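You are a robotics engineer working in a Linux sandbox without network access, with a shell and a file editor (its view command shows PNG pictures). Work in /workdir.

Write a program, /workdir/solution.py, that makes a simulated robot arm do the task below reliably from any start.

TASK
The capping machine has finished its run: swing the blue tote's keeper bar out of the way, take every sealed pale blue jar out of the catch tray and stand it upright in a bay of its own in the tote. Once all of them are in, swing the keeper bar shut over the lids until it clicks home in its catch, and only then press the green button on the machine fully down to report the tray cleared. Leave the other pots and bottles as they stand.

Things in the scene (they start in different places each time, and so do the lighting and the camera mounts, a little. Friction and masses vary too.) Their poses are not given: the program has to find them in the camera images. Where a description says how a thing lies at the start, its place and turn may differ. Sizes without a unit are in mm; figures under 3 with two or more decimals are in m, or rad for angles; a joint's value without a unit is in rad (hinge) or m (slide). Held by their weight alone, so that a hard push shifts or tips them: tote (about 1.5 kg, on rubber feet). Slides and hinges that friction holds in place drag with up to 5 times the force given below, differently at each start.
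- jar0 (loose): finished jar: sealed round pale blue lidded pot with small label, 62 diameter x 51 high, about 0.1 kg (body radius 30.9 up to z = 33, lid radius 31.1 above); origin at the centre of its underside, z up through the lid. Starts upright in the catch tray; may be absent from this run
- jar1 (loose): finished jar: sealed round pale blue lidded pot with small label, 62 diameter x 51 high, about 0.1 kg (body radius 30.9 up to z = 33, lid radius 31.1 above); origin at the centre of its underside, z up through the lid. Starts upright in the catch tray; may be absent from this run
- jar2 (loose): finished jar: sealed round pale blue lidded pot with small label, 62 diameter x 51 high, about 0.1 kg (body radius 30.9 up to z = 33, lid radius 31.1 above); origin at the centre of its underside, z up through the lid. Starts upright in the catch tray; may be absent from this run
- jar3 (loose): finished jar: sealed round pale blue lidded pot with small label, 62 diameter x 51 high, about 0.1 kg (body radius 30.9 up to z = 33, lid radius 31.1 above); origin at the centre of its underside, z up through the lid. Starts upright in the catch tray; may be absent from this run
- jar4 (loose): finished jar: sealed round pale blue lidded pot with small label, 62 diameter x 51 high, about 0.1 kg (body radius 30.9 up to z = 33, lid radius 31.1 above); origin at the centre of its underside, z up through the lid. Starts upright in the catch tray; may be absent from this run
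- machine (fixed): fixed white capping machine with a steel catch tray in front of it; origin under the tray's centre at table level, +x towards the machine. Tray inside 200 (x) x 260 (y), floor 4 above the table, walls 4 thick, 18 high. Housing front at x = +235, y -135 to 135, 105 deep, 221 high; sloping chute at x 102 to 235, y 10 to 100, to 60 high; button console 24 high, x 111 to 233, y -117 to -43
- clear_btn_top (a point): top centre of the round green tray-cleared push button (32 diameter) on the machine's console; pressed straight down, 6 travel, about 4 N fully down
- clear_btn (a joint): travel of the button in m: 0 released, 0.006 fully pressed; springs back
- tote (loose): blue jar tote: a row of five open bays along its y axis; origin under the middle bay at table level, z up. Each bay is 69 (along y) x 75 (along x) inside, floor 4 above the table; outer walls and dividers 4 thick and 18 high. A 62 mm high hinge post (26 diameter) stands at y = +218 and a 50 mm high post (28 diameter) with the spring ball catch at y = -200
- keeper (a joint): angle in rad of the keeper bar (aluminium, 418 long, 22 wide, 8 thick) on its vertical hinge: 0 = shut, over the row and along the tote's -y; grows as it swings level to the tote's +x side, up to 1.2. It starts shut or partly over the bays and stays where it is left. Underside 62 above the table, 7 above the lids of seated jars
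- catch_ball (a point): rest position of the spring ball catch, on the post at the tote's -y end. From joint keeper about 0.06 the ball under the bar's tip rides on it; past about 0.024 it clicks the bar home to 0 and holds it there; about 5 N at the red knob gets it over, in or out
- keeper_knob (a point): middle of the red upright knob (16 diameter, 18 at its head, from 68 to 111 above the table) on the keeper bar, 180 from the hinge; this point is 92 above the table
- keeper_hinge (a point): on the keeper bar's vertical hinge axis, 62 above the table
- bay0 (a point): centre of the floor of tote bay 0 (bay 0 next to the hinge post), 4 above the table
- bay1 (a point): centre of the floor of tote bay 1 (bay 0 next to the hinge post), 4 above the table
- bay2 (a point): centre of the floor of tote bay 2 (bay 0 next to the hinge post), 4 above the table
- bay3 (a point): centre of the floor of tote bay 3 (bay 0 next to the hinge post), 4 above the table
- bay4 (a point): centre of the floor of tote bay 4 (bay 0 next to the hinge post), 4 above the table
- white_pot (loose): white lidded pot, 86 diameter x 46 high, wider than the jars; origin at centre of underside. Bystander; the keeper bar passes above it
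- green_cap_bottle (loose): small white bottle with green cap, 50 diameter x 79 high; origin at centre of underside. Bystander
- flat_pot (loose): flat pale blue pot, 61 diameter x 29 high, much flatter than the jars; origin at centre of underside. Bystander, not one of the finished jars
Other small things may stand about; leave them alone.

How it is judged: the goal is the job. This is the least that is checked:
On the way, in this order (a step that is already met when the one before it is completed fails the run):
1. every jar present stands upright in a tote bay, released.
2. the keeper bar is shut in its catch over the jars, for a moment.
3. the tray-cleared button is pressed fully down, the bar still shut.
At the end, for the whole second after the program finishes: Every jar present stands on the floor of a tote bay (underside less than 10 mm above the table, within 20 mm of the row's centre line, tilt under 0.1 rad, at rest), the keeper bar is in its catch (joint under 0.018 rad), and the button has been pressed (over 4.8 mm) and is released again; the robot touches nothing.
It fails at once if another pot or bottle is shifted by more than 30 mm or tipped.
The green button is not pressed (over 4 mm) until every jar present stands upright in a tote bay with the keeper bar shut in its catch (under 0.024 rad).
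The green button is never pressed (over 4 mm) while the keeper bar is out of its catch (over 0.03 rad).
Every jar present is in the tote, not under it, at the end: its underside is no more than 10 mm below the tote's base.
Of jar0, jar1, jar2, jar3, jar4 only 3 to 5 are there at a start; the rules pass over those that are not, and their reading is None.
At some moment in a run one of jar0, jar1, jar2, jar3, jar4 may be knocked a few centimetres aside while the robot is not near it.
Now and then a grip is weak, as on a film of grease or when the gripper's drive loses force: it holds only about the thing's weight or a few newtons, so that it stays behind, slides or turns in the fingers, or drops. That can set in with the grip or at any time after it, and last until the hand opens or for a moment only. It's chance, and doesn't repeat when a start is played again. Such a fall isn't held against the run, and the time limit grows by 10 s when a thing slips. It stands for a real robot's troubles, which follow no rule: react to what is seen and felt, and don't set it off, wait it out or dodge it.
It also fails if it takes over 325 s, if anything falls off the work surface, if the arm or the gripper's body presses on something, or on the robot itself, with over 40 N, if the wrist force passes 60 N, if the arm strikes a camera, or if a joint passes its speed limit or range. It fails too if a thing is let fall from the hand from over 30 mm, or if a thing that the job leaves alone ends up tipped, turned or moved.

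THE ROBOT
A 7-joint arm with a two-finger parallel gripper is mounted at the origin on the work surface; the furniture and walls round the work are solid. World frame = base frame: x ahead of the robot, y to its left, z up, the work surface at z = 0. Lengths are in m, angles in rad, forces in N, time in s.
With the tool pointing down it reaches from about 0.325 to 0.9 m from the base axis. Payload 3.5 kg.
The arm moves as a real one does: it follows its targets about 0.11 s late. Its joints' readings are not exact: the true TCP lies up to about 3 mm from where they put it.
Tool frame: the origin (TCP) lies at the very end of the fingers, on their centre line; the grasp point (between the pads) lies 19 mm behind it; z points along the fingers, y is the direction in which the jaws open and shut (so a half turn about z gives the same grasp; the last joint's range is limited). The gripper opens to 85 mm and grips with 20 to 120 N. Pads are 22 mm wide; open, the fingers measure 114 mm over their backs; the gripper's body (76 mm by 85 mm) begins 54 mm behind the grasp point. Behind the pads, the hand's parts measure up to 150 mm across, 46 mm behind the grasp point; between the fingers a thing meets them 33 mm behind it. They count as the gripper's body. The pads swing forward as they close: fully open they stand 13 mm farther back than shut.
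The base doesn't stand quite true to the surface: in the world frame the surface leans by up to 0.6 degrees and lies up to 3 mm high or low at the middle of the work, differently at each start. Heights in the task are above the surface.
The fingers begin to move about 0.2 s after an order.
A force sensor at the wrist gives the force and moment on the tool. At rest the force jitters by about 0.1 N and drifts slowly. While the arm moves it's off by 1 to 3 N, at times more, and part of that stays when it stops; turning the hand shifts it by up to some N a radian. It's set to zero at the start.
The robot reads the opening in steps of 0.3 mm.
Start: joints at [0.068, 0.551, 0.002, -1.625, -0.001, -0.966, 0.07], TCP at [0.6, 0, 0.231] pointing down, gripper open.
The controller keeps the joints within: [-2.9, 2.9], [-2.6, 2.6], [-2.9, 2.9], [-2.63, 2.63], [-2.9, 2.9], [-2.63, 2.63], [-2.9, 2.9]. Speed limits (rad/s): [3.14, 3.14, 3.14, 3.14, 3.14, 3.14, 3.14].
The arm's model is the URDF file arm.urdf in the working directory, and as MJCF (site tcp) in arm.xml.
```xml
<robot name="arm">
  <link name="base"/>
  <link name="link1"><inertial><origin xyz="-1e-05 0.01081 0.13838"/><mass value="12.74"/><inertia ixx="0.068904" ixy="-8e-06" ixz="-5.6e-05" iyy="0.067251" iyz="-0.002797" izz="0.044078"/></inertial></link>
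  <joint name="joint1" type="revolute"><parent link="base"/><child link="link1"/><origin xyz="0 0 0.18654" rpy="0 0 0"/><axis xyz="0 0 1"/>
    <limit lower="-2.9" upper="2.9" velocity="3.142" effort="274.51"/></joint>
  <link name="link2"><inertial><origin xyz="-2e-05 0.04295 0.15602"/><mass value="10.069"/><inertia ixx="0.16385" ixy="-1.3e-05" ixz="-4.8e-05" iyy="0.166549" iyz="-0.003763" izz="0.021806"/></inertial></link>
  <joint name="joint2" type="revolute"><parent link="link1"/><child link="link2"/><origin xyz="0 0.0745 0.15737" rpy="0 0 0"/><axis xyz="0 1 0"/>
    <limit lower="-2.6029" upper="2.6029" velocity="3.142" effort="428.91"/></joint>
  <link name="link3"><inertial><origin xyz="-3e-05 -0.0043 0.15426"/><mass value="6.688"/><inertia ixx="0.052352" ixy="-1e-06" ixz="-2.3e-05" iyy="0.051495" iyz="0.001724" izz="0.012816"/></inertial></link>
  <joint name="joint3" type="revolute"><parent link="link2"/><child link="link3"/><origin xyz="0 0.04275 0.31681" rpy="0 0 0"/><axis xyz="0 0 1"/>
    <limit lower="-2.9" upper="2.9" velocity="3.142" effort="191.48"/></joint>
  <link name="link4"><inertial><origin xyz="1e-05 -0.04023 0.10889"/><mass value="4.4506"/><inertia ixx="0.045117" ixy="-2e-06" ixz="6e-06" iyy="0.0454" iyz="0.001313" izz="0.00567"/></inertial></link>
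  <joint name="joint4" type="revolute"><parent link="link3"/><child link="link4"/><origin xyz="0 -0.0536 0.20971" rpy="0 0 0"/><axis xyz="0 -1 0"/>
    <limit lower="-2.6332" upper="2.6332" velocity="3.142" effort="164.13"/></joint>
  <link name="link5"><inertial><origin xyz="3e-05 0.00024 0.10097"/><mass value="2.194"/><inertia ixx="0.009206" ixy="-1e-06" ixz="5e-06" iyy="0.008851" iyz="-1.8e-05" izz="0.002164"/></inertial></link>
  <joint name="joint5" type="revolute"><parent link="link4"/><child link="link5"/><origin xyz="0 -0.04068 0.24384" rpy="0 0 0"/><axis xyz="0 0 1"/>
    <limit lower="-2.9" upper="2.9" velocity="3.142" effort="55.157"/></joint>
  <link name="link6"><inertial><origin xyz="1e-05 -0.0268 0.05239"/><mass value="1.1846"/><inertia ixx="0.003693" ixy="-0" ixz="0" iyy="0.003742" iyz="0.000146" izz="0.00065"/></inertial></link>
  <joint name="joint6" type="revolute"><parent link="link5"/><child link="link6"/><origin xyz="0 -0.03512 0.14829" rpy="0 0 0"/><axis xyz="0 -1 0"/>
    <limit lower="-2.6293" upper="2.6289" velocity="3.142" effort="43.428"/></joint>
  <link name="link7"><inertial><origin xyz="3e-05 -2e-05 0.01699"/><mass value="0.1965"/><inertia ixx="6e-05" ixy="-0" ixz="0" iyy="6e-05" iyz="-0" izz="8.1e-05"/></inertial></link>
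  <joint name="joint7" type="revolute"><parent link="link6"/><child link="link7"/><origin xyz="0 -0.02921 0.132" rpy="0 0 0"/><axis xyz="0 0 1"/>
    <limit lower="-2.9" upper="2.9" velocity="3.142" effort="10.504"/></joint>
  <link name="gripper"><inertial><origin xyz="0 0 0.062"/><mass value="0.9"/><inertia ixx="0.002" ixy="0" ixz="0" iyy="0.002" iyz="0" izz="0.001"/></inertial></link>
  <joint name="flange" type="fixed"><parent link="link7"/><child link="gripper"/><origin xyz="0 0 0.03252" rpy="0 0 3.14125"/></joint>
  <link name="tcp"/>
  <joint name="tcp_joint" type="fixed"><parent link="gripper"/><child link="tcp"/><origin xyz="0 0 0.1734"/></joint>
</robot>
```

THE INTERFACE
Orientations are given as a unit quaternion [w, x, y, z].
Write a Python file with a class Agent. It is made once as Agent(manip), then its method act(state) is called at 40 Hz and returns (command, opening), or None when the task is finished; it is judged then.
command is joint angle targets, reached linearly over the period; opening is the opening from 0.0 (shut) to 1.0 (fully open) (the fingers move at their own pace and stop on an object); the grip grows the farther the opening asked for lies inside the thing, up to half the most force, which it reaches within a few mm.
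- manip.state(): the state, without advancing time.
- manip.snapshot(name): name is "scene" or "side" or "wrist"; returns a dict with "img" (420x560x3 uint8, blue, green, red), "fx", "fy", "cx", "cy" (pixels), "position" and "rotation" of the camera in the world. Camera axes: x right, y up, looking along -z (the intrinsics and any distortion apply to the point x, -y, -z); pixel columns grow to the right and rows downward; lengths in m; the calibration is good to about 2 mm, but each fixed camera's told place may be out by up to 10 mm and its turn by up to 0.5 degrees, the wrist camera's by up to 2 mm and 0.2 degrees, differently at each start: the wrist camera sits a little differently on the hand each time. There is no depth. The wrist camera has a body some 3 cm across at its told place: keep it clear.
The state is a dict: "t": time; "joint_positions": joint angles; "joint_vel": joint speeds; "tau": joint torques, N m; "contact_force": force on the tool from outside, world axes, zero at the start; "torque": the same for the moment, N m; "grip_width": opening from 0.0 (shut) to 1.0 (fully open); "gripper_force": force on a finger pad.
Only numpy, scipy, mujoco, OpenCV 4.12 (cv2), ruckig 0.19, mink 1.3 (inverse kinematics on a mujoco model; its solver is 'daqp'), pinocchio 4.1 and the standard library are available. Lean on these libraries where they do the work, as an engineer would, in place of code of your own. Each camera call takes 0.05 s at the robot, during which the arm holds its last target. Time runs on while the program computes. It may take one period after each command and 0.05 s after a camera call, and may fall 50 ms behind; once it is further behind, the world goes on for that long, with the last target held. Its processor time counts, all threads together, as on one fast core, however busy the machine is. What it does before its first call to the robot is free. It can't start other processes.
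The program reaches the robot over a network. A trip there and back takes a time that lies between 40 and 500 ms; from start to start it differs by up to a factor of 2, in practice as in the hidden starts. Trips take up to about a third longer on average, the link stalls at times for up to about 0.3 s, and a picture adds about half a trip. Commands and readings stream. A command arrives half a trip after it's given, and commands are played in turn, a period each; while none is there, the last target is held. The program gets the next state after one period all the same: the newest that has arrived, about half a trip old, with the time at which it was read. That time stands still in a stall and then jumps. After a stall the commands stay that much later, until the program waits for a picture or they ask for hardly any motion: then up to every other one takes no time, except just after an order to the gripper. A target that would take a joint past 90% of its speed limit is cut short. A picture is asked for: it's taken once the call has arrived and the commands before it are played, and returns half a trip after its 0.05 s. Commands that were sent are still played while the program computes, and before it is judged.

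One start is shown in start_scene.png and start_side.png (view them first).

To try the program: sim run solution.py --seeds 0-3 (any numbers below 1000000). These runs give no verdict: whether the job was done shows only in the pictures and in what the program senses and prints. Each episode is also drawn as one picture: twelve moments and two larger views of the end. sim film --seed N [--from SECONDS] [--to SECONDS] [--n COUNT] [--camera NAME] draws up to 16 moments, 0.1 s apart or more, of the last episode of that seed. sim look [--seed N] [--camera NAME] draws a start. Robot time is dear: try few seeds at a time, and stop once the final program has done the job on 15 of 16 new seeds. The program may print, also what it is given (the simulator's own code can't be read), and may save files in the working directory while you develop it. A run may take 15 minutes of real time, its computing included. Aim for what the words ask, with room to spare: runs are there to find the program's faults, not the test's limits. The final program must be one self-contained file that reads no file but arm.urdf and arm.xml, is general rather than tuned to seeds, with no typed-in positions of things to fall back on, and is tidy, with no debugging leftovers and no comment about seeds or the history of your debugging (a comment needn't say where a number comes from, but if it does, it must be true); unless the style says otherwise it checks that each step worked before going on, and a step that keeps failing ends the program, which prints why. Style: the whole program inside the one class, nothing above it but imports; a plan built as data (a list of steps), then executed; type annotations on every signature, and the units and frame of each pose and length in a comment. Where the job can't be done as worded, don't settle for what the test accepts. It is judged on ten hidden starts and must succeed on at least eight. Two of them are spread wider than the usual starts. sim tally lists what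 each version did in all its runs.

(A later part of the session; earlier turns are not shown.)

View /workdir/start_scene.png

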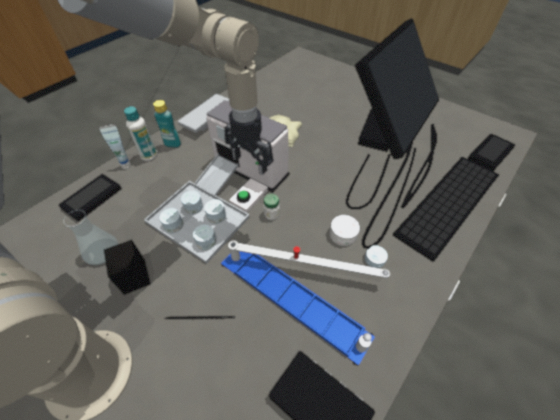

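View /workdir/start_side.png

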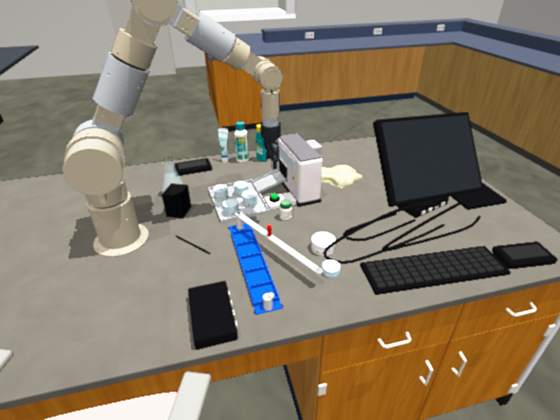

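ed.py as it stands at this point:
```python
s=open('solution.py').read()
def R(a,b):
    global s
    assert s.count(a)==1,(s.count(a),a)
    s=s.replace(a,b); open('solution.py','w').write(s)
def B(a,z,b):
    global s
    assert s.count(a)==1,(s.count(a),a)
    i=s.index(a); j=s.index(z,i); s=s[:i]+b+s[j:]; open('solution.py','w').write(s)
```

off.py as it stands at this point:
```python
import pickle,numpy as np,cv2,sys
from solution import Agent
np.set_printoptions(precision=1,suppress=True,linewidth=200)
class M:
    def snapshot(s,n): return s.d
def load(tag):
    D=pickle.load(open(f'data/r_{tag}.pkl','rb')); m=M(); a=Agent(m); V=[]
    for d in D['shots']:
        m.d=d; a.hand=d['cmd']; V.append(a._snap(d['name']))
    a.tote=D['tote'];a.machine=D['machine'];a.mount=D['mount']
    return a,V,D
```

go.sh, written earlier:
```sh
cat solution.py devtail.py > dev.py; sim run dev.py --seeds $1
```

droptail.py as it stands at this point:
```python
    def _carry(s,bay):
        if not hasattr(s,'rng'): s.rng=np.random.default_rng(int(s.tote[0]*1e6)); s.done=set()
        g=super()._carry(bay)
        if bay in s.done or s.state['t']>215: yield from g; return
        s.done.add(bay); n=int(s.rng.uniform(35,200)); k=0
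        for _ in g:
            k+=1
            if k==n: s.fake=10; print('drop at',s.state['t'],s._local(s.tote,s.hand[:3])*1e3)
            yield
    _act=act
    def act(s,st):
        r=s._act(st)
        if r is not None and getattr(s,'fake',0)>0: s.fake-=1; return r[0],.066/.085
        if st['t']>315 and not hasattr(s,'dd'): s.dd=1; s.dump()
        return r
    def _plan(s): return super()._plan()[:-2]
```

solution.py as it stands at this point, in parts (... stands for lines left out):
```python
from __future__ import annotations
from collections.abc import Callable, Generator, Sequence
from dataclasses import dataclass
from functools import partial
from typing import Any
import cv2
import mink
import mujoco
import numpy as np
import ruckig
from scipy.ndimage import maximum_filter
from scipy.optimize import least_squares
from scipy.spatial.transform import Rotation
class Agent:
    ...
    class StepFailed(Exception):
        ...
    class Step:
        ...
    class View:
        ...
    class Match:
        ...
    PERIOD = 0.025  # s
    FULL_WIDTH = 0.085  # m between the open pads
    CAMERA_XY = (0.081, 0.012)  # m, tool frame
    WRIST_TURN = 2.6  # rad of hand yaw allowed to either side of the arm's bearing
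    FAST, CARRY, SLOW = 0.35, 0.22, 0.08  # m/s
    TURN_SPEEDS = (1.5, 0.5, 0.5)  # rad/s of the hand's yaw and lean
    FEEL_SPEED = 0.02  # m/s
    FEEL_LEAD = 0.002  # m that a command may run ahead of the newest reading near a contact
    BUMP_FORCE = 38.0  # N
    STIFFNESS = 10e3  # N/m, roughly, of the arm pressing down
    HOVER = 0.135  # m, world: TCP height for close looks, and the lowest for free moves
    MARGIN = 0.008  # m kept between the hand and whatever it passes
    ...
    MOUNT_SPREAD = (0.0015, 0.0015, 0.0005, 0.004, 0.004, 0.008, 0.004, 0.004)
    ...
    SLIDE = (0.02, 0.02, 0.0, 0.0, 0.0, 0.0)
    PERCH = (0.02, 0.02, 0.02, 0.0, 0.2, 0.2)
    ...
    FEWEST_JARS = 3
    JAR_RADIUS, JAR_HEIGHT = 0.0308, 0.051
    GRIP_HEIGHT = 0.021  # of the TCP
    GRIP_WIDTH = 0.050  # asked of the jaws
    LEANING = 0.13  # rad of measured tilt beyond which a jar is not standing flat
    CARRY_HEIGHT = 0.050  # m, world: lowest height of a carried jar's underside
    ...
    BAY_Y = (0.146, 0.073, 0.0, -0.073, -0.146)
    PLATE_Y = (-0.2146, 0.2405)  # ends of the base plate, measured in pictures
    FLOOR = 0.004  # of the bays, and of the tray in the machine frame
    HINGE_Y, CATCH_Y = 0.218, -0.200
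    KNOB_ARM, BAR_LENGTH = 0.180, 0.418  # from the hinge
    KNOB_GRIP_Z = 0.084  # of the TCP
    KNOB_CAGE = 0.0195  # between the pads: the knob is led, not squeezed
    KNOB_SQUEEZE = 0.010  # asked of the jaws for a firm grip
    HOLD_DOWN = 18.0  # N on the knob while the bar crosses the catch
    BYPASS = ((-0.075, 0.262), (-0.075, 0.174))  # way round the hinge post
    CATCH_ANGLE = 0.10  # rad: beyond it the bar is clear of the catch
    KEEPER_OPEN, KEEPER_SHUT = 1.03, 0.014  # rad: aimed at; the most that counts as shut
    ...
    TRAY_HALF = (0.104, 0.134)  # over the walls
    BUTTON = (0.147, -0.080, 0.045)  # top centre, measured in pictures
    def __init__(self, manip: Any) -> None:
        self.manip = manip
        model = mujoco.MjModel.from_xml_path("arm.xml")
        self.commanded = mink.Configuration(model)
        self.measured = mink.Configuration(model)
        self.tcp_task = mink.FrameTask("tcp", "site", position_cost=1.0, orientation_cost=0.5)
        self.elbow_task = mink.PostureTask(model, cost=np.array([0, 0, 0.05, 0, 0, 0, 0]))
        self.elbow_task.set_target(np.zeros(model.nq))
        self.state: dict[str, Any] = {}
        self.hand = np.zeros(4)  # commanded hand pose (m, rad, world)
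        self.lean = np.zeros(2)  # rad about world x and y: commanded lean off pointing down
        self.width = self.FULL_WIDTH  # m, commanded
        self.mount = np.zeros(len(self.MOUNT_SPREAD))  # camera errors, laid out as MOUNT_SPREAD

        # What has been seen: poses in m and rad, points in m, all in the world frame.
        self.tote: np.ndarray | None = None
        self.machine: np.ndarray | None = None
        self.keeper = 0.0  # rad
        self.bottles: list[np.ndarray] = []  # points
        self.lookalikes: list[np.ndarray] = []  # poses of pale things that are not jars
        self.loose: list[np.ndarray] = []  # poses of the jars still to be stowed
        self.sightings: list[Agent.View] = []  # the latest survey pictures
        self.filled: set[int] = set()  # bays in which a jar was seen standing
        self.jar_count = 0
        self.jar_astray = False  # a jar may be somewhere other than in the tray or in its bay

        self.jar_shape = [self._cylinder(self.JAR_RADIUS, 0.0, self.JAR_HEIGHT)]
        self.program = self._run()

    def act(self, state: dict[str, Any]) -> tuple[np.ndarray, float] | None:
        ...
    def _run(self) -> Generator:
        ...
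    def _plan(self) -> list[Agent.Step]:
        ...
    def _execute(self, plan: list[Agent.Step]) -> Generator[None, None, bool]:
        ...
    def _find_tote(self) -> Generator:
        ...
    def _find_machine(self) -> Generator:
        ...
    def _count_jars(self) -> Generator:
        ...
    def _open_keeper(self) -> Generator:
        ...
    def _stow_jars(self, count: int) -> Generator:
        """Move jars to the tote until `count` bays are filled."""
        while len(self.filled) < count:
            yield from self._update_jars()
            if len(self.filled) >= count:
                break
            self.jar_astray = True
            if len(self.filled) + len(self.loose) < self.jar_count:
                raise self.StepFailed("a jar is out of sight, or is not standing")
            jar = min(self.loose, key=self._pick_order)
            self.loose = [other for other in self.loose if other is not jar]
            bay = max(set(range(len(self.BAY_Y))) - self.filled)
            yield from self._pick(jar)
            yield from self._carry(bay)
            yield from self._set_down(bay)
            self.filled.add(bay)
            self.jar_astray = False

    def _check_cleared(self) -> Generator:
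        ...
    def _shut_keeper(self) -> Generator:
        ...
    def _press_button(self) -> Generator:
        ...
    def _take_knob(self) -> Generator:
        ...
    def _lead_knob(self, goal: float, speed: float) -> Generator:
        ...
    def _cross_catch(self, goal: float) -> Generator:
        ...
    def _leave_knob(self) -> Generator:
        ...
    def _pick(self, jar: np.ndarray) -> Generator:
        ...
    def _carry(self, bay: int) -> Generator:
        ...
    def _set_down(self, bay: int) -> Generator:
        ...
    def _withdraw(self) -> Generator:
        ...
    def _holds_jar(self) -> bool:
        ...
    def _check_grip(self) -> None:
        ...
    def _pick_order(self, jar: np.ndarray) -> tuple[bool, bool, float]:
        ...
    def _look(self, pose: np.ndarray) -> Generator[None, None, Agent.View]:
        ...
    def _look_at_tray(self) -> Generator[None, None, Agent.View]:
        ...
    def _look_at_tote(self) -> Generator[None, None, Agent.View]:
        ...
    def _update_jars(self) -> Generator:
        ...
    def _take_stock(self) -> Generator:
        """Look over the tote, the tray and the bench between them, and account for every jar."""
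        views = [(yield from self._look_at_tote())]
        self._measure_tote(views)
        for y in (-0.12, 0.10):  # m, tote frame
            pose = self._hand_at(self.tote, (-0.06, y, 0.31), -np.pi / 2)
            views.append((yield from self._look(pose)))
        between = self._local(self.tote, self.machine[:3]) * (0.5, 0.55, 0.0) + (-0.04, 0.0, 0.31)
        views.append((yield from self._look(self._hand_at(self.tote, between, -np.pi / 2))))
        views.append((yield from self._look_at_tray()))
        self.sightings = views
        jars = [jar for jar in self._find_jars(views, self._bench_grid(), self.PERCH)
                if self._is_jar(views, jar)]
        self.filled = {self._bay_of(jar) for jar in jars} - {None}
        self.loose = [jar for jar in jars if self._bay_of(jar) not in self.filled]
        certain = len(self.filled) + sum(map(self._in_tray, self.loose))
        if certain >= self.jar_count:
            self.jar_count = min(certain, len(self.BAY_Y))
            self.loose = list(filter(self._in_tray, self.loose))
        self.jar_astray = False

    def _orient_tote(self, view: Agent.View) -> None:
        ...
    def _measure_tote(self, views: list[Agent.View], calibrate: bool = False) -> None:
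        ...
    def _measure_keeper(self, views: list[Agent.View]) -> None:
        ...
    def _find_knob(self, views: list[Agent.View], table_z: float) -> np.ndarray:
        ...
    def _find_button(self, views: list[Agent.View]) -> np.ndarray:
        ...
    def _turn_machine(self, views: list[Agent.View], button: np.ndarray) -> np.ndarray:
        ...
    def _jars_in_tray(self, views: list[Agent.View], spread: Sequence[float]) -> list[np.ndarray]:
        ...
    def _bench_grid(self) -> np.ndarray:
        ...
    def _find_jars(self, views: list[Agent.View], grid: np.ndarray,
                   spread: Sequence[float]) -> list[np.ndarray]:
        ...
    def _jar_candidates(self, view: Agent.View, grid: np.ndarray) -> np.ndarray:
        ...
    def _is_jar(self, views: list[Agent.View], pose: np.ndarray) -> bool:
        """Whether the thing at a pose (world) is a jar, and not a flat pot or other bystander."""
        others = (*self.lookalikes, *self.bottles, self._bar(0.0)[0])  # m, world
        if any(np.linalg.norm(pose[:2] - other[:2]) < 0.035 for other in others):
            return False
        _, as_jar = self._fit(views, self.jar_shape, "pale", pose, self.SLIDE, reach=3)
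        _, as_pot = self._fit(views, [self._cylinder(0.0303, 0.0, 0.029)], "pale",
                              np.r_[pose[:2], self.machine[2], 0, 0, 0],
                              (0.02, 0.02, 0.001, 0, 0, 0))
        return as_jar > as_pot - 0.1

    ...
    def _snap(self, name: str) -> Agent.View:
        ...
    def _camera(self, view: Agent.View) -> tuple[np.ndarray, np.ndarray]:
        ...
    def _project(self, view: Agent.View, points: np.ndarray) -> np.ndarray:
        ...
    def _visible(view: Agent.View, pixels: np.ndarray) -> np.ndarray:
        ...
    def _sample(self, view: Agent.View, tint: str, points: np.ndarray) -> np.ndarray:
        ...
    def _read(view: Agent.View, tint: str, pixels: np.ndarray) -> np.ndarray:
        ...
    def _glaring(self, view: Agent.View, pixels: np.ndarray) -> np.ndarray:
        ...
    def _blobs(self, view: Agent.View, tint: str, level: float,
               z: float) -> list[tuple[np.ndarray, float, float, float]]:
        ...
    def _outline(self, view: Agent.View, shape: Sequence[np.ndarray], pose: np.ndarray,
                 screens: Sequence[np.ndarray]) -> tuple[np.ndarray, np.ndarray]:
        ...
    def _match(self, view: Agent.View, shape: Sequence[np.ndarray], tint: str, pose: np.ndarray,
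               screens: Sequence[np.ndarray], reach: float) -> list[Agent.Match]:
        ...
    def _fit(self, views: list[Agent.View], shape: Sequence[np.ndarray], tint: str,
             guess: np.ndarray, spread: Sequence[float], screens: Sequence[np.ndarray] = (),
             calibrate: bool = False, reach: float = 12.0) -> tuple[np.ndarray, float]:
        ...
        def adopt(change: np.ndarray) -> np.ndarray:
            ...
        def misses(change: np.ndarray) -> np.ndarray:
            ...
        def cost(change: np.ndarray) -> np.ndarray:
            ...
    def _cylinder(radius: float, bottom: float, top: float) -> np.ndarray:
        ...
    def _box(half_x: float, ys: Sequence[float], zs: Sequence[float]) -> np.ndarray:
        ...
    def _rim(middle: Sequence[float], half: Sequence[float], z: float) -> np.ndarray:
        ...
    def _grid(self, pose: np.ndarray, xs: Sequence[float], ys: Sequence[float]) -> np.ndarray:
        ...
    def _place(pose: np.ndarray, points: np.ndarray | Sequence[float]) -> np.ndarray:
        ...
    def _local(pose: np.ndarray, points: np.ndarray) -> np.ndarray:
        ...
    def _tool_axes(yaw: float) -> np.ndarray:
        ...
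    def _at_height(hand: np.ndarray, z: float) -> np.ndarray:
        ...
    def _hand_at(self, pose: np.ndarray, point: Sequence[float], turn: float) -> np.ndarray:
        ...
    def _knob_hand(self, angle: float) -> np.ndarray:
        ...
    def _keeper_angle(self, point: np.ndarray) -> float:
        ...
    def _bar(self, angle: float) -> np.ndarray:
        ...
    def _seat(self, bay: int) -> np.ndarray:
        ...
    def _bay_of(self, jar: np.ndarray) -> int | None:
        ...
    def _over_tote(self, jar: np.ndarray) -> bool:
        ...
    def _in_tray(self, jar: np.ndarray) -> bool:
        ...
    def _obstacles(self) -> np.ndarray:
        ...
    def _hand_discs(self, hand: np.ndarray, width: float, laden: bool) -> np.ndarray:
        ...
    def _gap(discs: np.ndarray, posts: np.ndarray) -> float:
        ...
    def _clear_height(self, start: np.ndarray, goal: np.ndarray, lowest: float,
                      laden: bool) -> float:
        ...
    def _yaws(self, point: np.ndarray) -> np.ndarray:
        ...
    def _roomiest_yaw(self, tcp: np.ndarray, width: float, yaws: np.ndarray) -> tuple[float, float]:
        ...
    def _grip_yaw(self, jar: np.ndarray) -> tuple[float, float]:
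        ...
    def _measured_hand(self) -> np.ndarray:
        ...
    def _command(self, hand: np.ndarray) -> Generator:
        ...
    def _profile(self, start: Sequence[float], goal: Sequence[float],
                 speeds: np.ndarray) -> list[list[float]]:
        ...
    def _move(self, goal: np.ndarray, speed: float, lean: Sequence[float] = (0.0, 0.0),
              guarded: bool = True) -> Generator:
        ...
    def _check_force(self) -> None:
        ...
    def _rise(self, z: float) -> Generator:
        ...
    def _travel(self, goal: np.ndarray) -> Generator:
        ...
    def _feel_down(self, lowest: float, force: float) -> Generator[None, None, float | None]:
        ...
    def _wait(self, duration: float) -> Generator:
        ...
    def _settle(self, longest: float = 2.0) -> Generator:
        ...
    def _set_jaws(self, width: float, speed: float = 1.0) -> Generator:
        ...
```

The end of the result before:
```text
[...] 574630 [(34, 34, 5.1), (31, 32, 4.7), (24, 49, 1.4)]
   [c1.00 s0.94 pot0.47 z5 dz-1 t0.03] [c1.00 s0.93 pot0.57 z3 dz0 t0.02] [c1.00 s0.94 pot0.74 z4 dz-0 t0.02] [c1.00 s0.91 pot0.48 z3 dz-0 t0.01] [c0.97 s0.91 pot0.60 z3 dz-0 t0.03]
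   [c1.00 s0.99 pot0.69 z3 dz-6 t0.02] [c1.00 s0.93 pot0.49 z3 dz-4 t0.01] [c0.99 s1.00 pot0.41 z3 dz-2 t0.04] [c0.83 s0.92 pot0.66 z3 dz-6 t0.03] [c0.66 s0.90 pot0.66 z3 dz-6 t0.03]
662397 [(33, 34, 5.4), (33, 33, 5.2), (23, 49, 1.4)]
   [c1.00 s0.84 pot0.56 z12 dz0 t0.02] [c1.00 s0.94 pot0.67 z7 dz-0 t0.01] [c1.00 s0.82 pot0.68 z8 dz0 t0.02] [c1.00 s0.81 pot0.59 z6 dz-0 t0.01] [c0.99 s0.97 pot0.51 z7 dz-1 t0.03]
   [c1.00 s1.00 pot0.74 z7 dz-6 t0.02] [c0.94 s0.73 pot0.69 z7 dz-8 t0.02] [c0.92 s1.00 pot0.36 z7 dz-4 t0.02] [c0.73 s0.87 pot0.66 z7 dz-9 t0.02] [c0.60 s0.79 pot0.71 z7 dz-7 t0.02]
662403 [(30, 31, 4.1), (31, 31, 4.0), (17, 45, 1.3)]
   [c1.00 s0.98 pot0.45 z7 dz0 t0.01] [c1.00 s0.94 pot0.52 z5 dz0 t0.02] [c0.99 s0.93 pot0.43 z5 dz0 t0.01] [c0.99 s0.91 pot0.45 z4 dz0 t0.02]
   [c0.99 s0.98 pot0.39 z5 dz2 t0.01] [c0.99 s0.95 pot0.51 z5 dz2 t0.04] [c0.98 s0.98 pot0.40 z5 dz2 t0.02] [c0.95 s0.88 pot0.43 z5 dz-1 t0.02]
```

```bash
cd /workdir; python3 - <<'E'
from ed import *
R("""        self.jar_shape = [self._cylinder(self.JAR_RADIUS, 0.0, self.JAR_HEIGHT)]
""","""        self.jar_shape = [np.vstack([  # m, jar frame; both rims are rounded
            self._cylinder(self.JAR_RADIUS - 0.001, 0.0, self.JAR_HEIGHT),
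            self._cylinder(self.JAR_RADIUS, 0.002, self.JAR_HEIGHT - 0.002)])]
""")
B("        # A knock or a fall may","        yaw, gap = ",'''        jar, _ = self._fit_jar([view, *self.sightings], jar)
''')
B("""            pose, support = self._fit(views, self.jar_shape, "pale",
""","            if support > 0.5",'''            pose = np.r_[candidate[:3], 0.0, 0.0, 0.0]
            if spread is self.PERCH:
                pose, support = self._fit_jar(views, pose)
            else:
                pose, support = self._fit(views, self.jar_shape, "pale", pose, spread)
''')
R("    def _jar_candidates(",'''    def _fit_jar(self, views: list[Agent.View], guess: np.ndarray) -> tuple[np.ndarray, float]:
        """A jar's pose (world) and its support, given that a knock or fall may perch it on a wall.

        It keeps the height and tilt of the guess unless others fit clearly better.
        """
        flat = self._fit(views, self.jar_shape, "pale", guess, self.SLIDE)
        perched = self._fit(views, self.jar_shape, "pale", guess, self.PERCH)
        return perched if perched[1] > flat[1] + 0.08 else flat

    def _jar_candidates(''')
R("        return as_jar > as_pot - 0.1\n","""        doubt = 0.2 if self._in_tray(pose) or self._over_tote(pose) else 0.0  # where jars belong
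        return as_jar + doubt > as_pot
""")
R("""        jar, _ = self._fit_jar([view, *self.sightings], jar)
""","""        jar, _ = self._fit_jar([view, view, *self.sightings], jar)  # the close look counts double
""")
E
cat > t4.py <<'E'
from off import *
for tag,i,j in (('354741',13,18),('338738',25,30),('338738',32,37),('338738',39,44),('318247',26,31),('318247',52,57),('225520',17,21)):
    a,V,D=load(tag); print(tag)
    for p in a._find_jars(V[i:j],a._bench_grid(),a.PERCH): print('  ',p*1e3,a._bay_of(p),a._is_jar(V[i:j],p),round(a._fit_jar(V[i:j],p)[1],2))
p=np.array([.4574,.2291,.0088,0,0,0]); r=a._fit_jar([V[22],V[22],V[21]],p); print(r[0]*1e3,r[1])
E
python3 t4.py; for s in 24 51 11 54; do sh go.sh $s > o$s.txt & done; wait; cat o24.txt o51.txt o11.txt o54.txt
```

```text
354741
   [570.1 240.8   4.5   0.    0.    0. ] None True 0.91
   [644.1 305.2   5.1   0.    0.    0. ] None True 0.93
   [498.1 180.5   3.9   0.    0.    0. ] None True 0.8
   [599.6 139.8   3.7   0.    0.    0. ] None True 0.8
   [551.7 328.7   5.1   0.    0.    0. ] None True 0.81
   [ 665.  -371.8  -12.4    0.  -381.8  107.7] None False 0.89
338738
   [ 476.1 -315.3    4.1    0.     0.     0. ] 4 True 0.86
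   [ 466.1 -193.3   19.4    0.   -44.1 -421. ] None True 0.84
   [592.8 353.2   7.3   0.    0.    0. ] None True 0.71
   [536.5 380.3   7.5   0.    0.    0. ] None True 0.77
338738
   [ 476.1 -315.3    4.1    0.     0.     0. ] 4 True 0.84
   [592.7 353.2   7.3   0.    0.    0. ] None True 0.7
   [ 484.3 -242.1   16.4    0.  -261.9   40.5] None True 0.83
   [536.5 380.1   7.5   0.    0.    0. ] None True 0.77
338738
   [ 477.1 -238.6    4.5    0.     0.     0. ] 3 True 0.78
   [ 476.  -315.3    4.1    0.     0.     0. ] 4 True 0.86
   [592.8 353.2   7.3   0.    0.    0. ] None True 0.69
   [536.5 380.2   7.5   0.    0.    0. ] None True 0.75
318247
   [ 489.2 -461.6    3.1    0.     0.     0. ] 4 True 0.77
   [ 652.7 -407.3  -12.8    0.  -180.9   -1.7] None False 0.81
   [446.3 158.8   3.7   0.    0.    0. ] None True 0.83
   [ 499.1  119.2   13.4    0.    82.5 -283.9] None True 0.92
   [539.8 321.7   3.8   0.    0.    0. ] None True 0.86
318247
   [ 489.2 -461.7    3.1    0.     0.     0. ] 4 True 0.74
   [ 652.5 -407.3  -12.5    0.  -176.8   -4.8] None False 0.8
   [ 492.6 -389.4    5.5    0.    -9.3  -27.9] 3 True 0.87
   [ 493.7 -313.9    3.2    0.     0.     0. ] 2 True 0.92
   [429.4  55.7   3.6   0.    0.    0. ] None True 0.93
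225520
   [457.1 229.3   7.7   0.    0.    0. ] None True 0.9
   [564.7 357.7   8.9   0.    0.    0. ] None True 0.91
   [488.  408.3   9.4   0.    0.    0. ] None True 0.85
   [ 707.8 -394.7    0.9    0.    53.  -395.8] None False 0.62
   [ 675.   213.7   51.     0.  -339.4  123.3] None True 0.48
[457.1 229.5   8.8   0.    0.    0. ] 0.943342776203966
seed 24: ran (167.41 s, 4.12 s of it while the program computed)
  peaks (forces smoothed over 0.04 s; joint_speed as a share of its limit): {'wrist_N': 25.77, 'joint_speed': 0.68}
  printed:
    Done: 5 jars stowed, keeper bar shut, button pressed.
    log 354741
seed 24 drawn, picture: /workdir/pics/film_25_24.png
1 run
seed 51: ran (151.94 s, 3.78 s of it while the program computed)
  peaks (forces smoothed over 0.04 s; joint_speed as a share of its limit): {'wrist_N': 28.15, 'joint_speed': 0.66}
  printed:
    Done: 4 jars stowed, keeper bar shut, button pressed.
    log 341847
seed 51 drawn, picture: /workdir/pics/film_28_51.png
1 run
seed 11: ran (131.98 s, 2.94 s of it while the program computed)
  peaks (forces smoothed over 0.04 s; joint_speed as a share of its limit): {'wrist_N': 24.81, 'joint_speed': 0.7}
  printed:
    Done: 3 jars stowed, keeper bar shut, button pressed.
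    log 246990
seed 11 drawn, picture: /workdir/pics/film_26_11.png
1 run
seed 54: ran (134.41 s, 3.61 s of it while the program computed)
  peaks (forces smoothed over 0.04 s; joint_speed as a share of its limit): {'wrist_N': 23.7, 'joint_speed': 0.61}
  printed:
    Done: 3 jars stowed, keeper bar shut, button pressed.
    log 402521
seed 54 drawn, picture: /workdir/pics/film_27_54.png
1 run
```

View /workdir/pics/film_26_11.png

```bash
cd /workdir; cat > sm.sh <<'E'
for t in "$@"; do echo "== $t"; f=data/r_$t.log
echo keeper $(grep KEEPER $f | awk '{print $3}' | tail -n +3)
echo pick $(grep " _pick " $f | grep -o 'sup [0-9.]*' | cut -c5-) set $(grep _set_down $f | grep -o 'd \[.*sup [0-9.]*')
echo feel $(grep FEEL $f | awk '{print $5}') mingap $(grep YAW $f | awk '{print $5}' | sort -g | head -1); done
E
sh sm.sh 354741 341847 246990 402521
python3 - <<'E'
from ed import *
B("        certain = len(self.filled)","        self.jar_astray = False\n\n    def _orient",'''        in_tray = list(filter(self._in_tray, self.loose))
        strays = [jar for jar in self.loose if not self._in_tray(jar)]  # the clearest first
        certain = len(self.filled) + len(in_tray)
        if certain > len(self.BAY_Y):
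            raise self.StepFailed("more jars seen than there are bays")
        self.jar_count = max(self.jar_count, certain)
        self.loose = in_tray + strays[:self.jar_count - certain]
''')
R("""        if any(np.linalg.norm(pose[:2] - other[:2]) < 0.035 for other in others):
            return False
""","""        if any(np.linalg.norm(pose[:2] - other[:2]) < 0.035 for other in others):
            return False
        if not -0.012 < self._local(self.tote, pose[:3])[2] < 0.035:  # m: table to console top
            return False
""")
d=open('droptail.py').read()
d=d.replace("n=int(s.rng.uniform(35,200)); k=0","n=s.rng.uniform(s.BAY_Y[bay]+.015,.27); k=0").replace("            k+=1\n","").replace("if k==n: s.fake","if not k and s._local(s.tote,s.hand[:3])[1]<n: k=1; s.fake").replace("return super()._plan()[:-2]","return super()._plan()[:-3]")
open('droptail.py','w').write(d)
E
cat solution.py devtail.py droptail.py > dev2.py; sim run dev2.py --seeds 12-14
```

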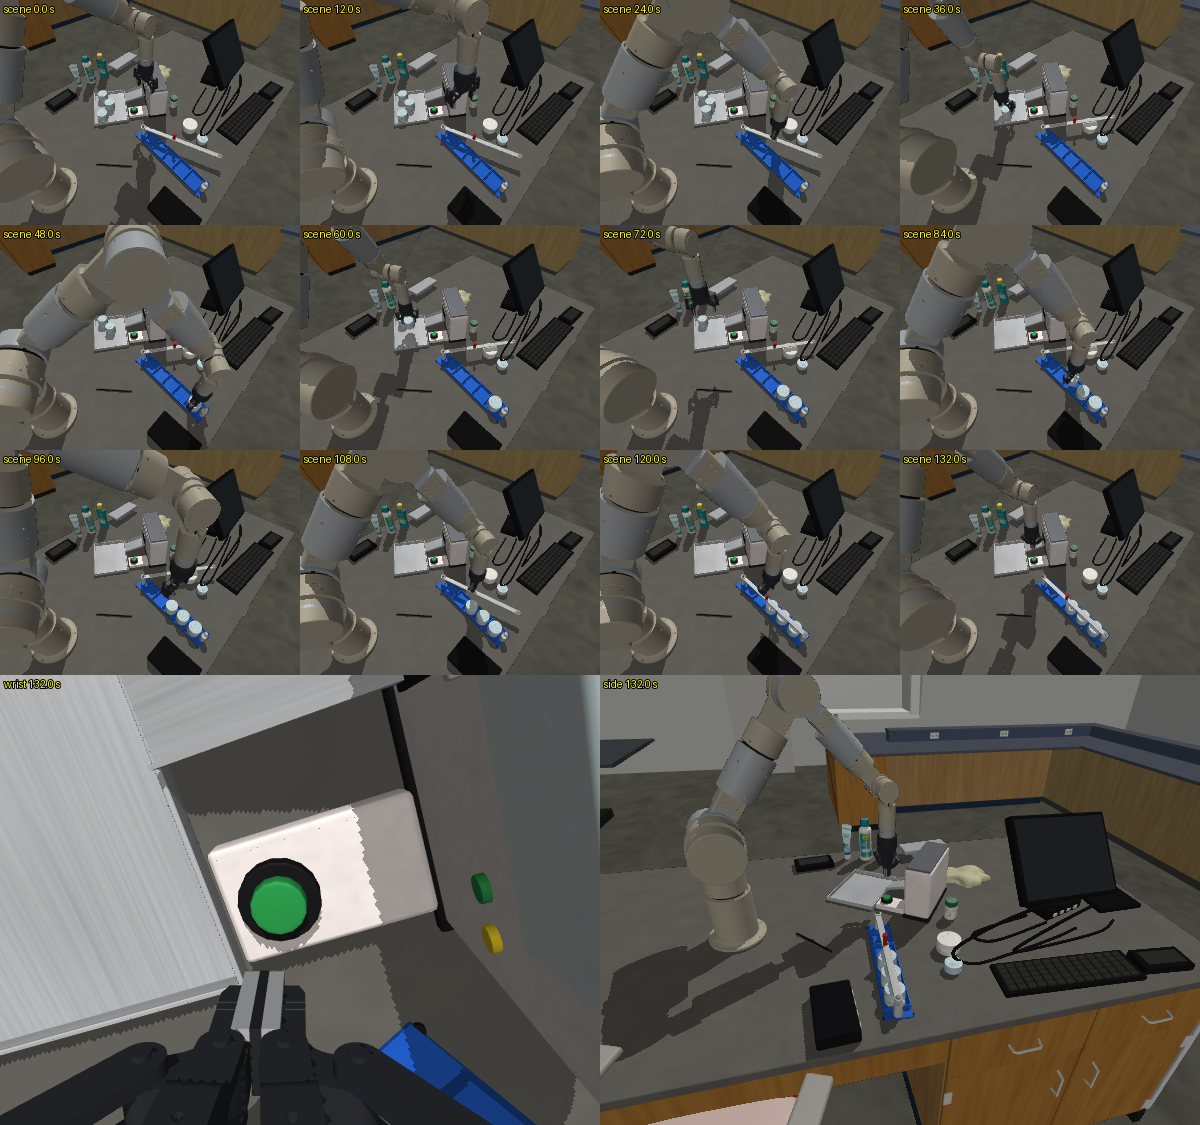

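```text
== 354741
keeper 0.1389 0.1554 1.0282 1.0290 1.0290 -0.0092
pick 0.99 0.83 0.90 0.89 0.90 set d [ 0.7 -0.1 0. ] sup 0.72 d [0.8 0.4 0. ] sup 0.74 d [1.2 0.9 0. ] sup 0.74 d [1.3 0.5 0. ] sup 0.69 d [1.2 0. 0. ] sup 0.94
feel 13.1 12.5 11.6 11.0 10.5 11.5 mingap 0.0194
== 341847
keeper 0.3816 0.3876 1.0219 1.0212 1.0206 -0.0072
pick 0.91 0.79 0.81 0.85 set d [ 0. -0.1 0. ] sup 0.74 d [ 0.4 -1.3 0. ] sup 0.71 d [0.8 1.3 0. ] sup 0.66 d [0.8 1. 0. ] sup 0.61
feel 10.8 12.0 11.1 10.2 13.7 mingap 0.0206
== 246990
keeper 0.4010 0.4081 1.0176 1.0168 1.0188 -0.0093
pick 0.89 0.89 0.89 set d [0.3 0.1 0. ] sup 0.90 d [ 0.7 -0. 0. ] sup 0.88 d [-0. 0.6 0. ] sup 0.93
feel 10.9 10.5 None 11.4 mingap 0.0211
== 402521
keeper 0.0730 0.0847 1.0287 1.0290 1.0270 -0.0060
pick 0.86 0.93 0.90 set d [1. 0.2 0. ] sup 0.58 d [1.1 0.2 0. ] sup 0.65 d [ 1.3 -0. 0. ] sup 0.63
feel 11.5 10.9 10.5 12.0 mingap 0.0265
seed 12: ran (165.45 s, 12.43 s of it while the program computed)
  peaks (forces smoothed over 0.04 s; joint_speed as a share of its limit): {'wrist_N': 23.38, 'joint_speed': 0.65}
  printed:
    drop at 45.25 [-74.9 199.8  95.7]
    48 s: 'stow jar 1', try 1: the jar is not in the fingers
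    drop at 84.7333 [-72.8 166.5  71. ]
    86 s: 'stow jar 2', try 1: the jar is not in the fingers
    110 s: 'stow jar 2', try 2: the jar did not come to stand on the floor of bay 3
    drop at 130.3 [-66.1 153.   70.9]
    131 s: 'stow jar 3', try 1: the jar is not in the fingers
    140 s: 'stow jar 3', try 2: a jar is out of sight, or is not standing
    151 s: 'stow jar 3', try 3: a jar is out of sight, or is not standing
    162 s: 'stow jar 3', try 4: a jar is out of sight, or is not standing
    Stopped: 'stow jar 3' failed 4 times.
    log 514215
seed 13: ran (75.39 s, 5.73 s of it while the program computed)
  peaks (forces smoothed over 0.04 s; joint_speed as a share of its limit): {'wrist_N': 13.49, 'joint_speed': 0.67}
  printed:
    drop at 39.9333 [-66.8 139.1 103.9]
    42 s: 'stow jar 1', try 1: the jar is not in the fingers
    51 s: 'stow jar 1', try 2: a jar is out of sight, or is not standing
    61 s: 'stow jar 1', try 3: a jar is out of sight, or is not standing
    72 s: 'stow jar 1', try 4: a jar is out of sight, or is not standing
    Stopped: 'stow jar 1' failed 4 times.
    log 488153
seed 14: ran (81.71 s, 6.41 s of it while the program computed)
  peaks (forces smoothed over 0.04 s; joint_speed as a share of its limit): {'wrist_N': 13.97, 'joint_speed': 0.61}
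  printed:
    drop at 42.1417 [-39.3  21.5 105.2]
    43 s: 'stow jar 1', try 1: the jar is not in the fingers
    56 s: 'stow jar 1', try 2: the jar is no longer where it was seen
    69 s: 'stow jar 1', try 3: the jar is no longer where it was seen
    78 s: 'stow jar 1', try 4: a jar is out of sight, or is not standing
    Stopped: 'stow jar 1' failed 4 times.
    log 420457
seed 12 drawn, picture: /workdir/pics/film_31_12.png
seed 13 drawn, picture: /workdir/pics/film_31_13.png
seed 14 drawn, picture: /workdir/pics/film_31_14.png
3 run
```

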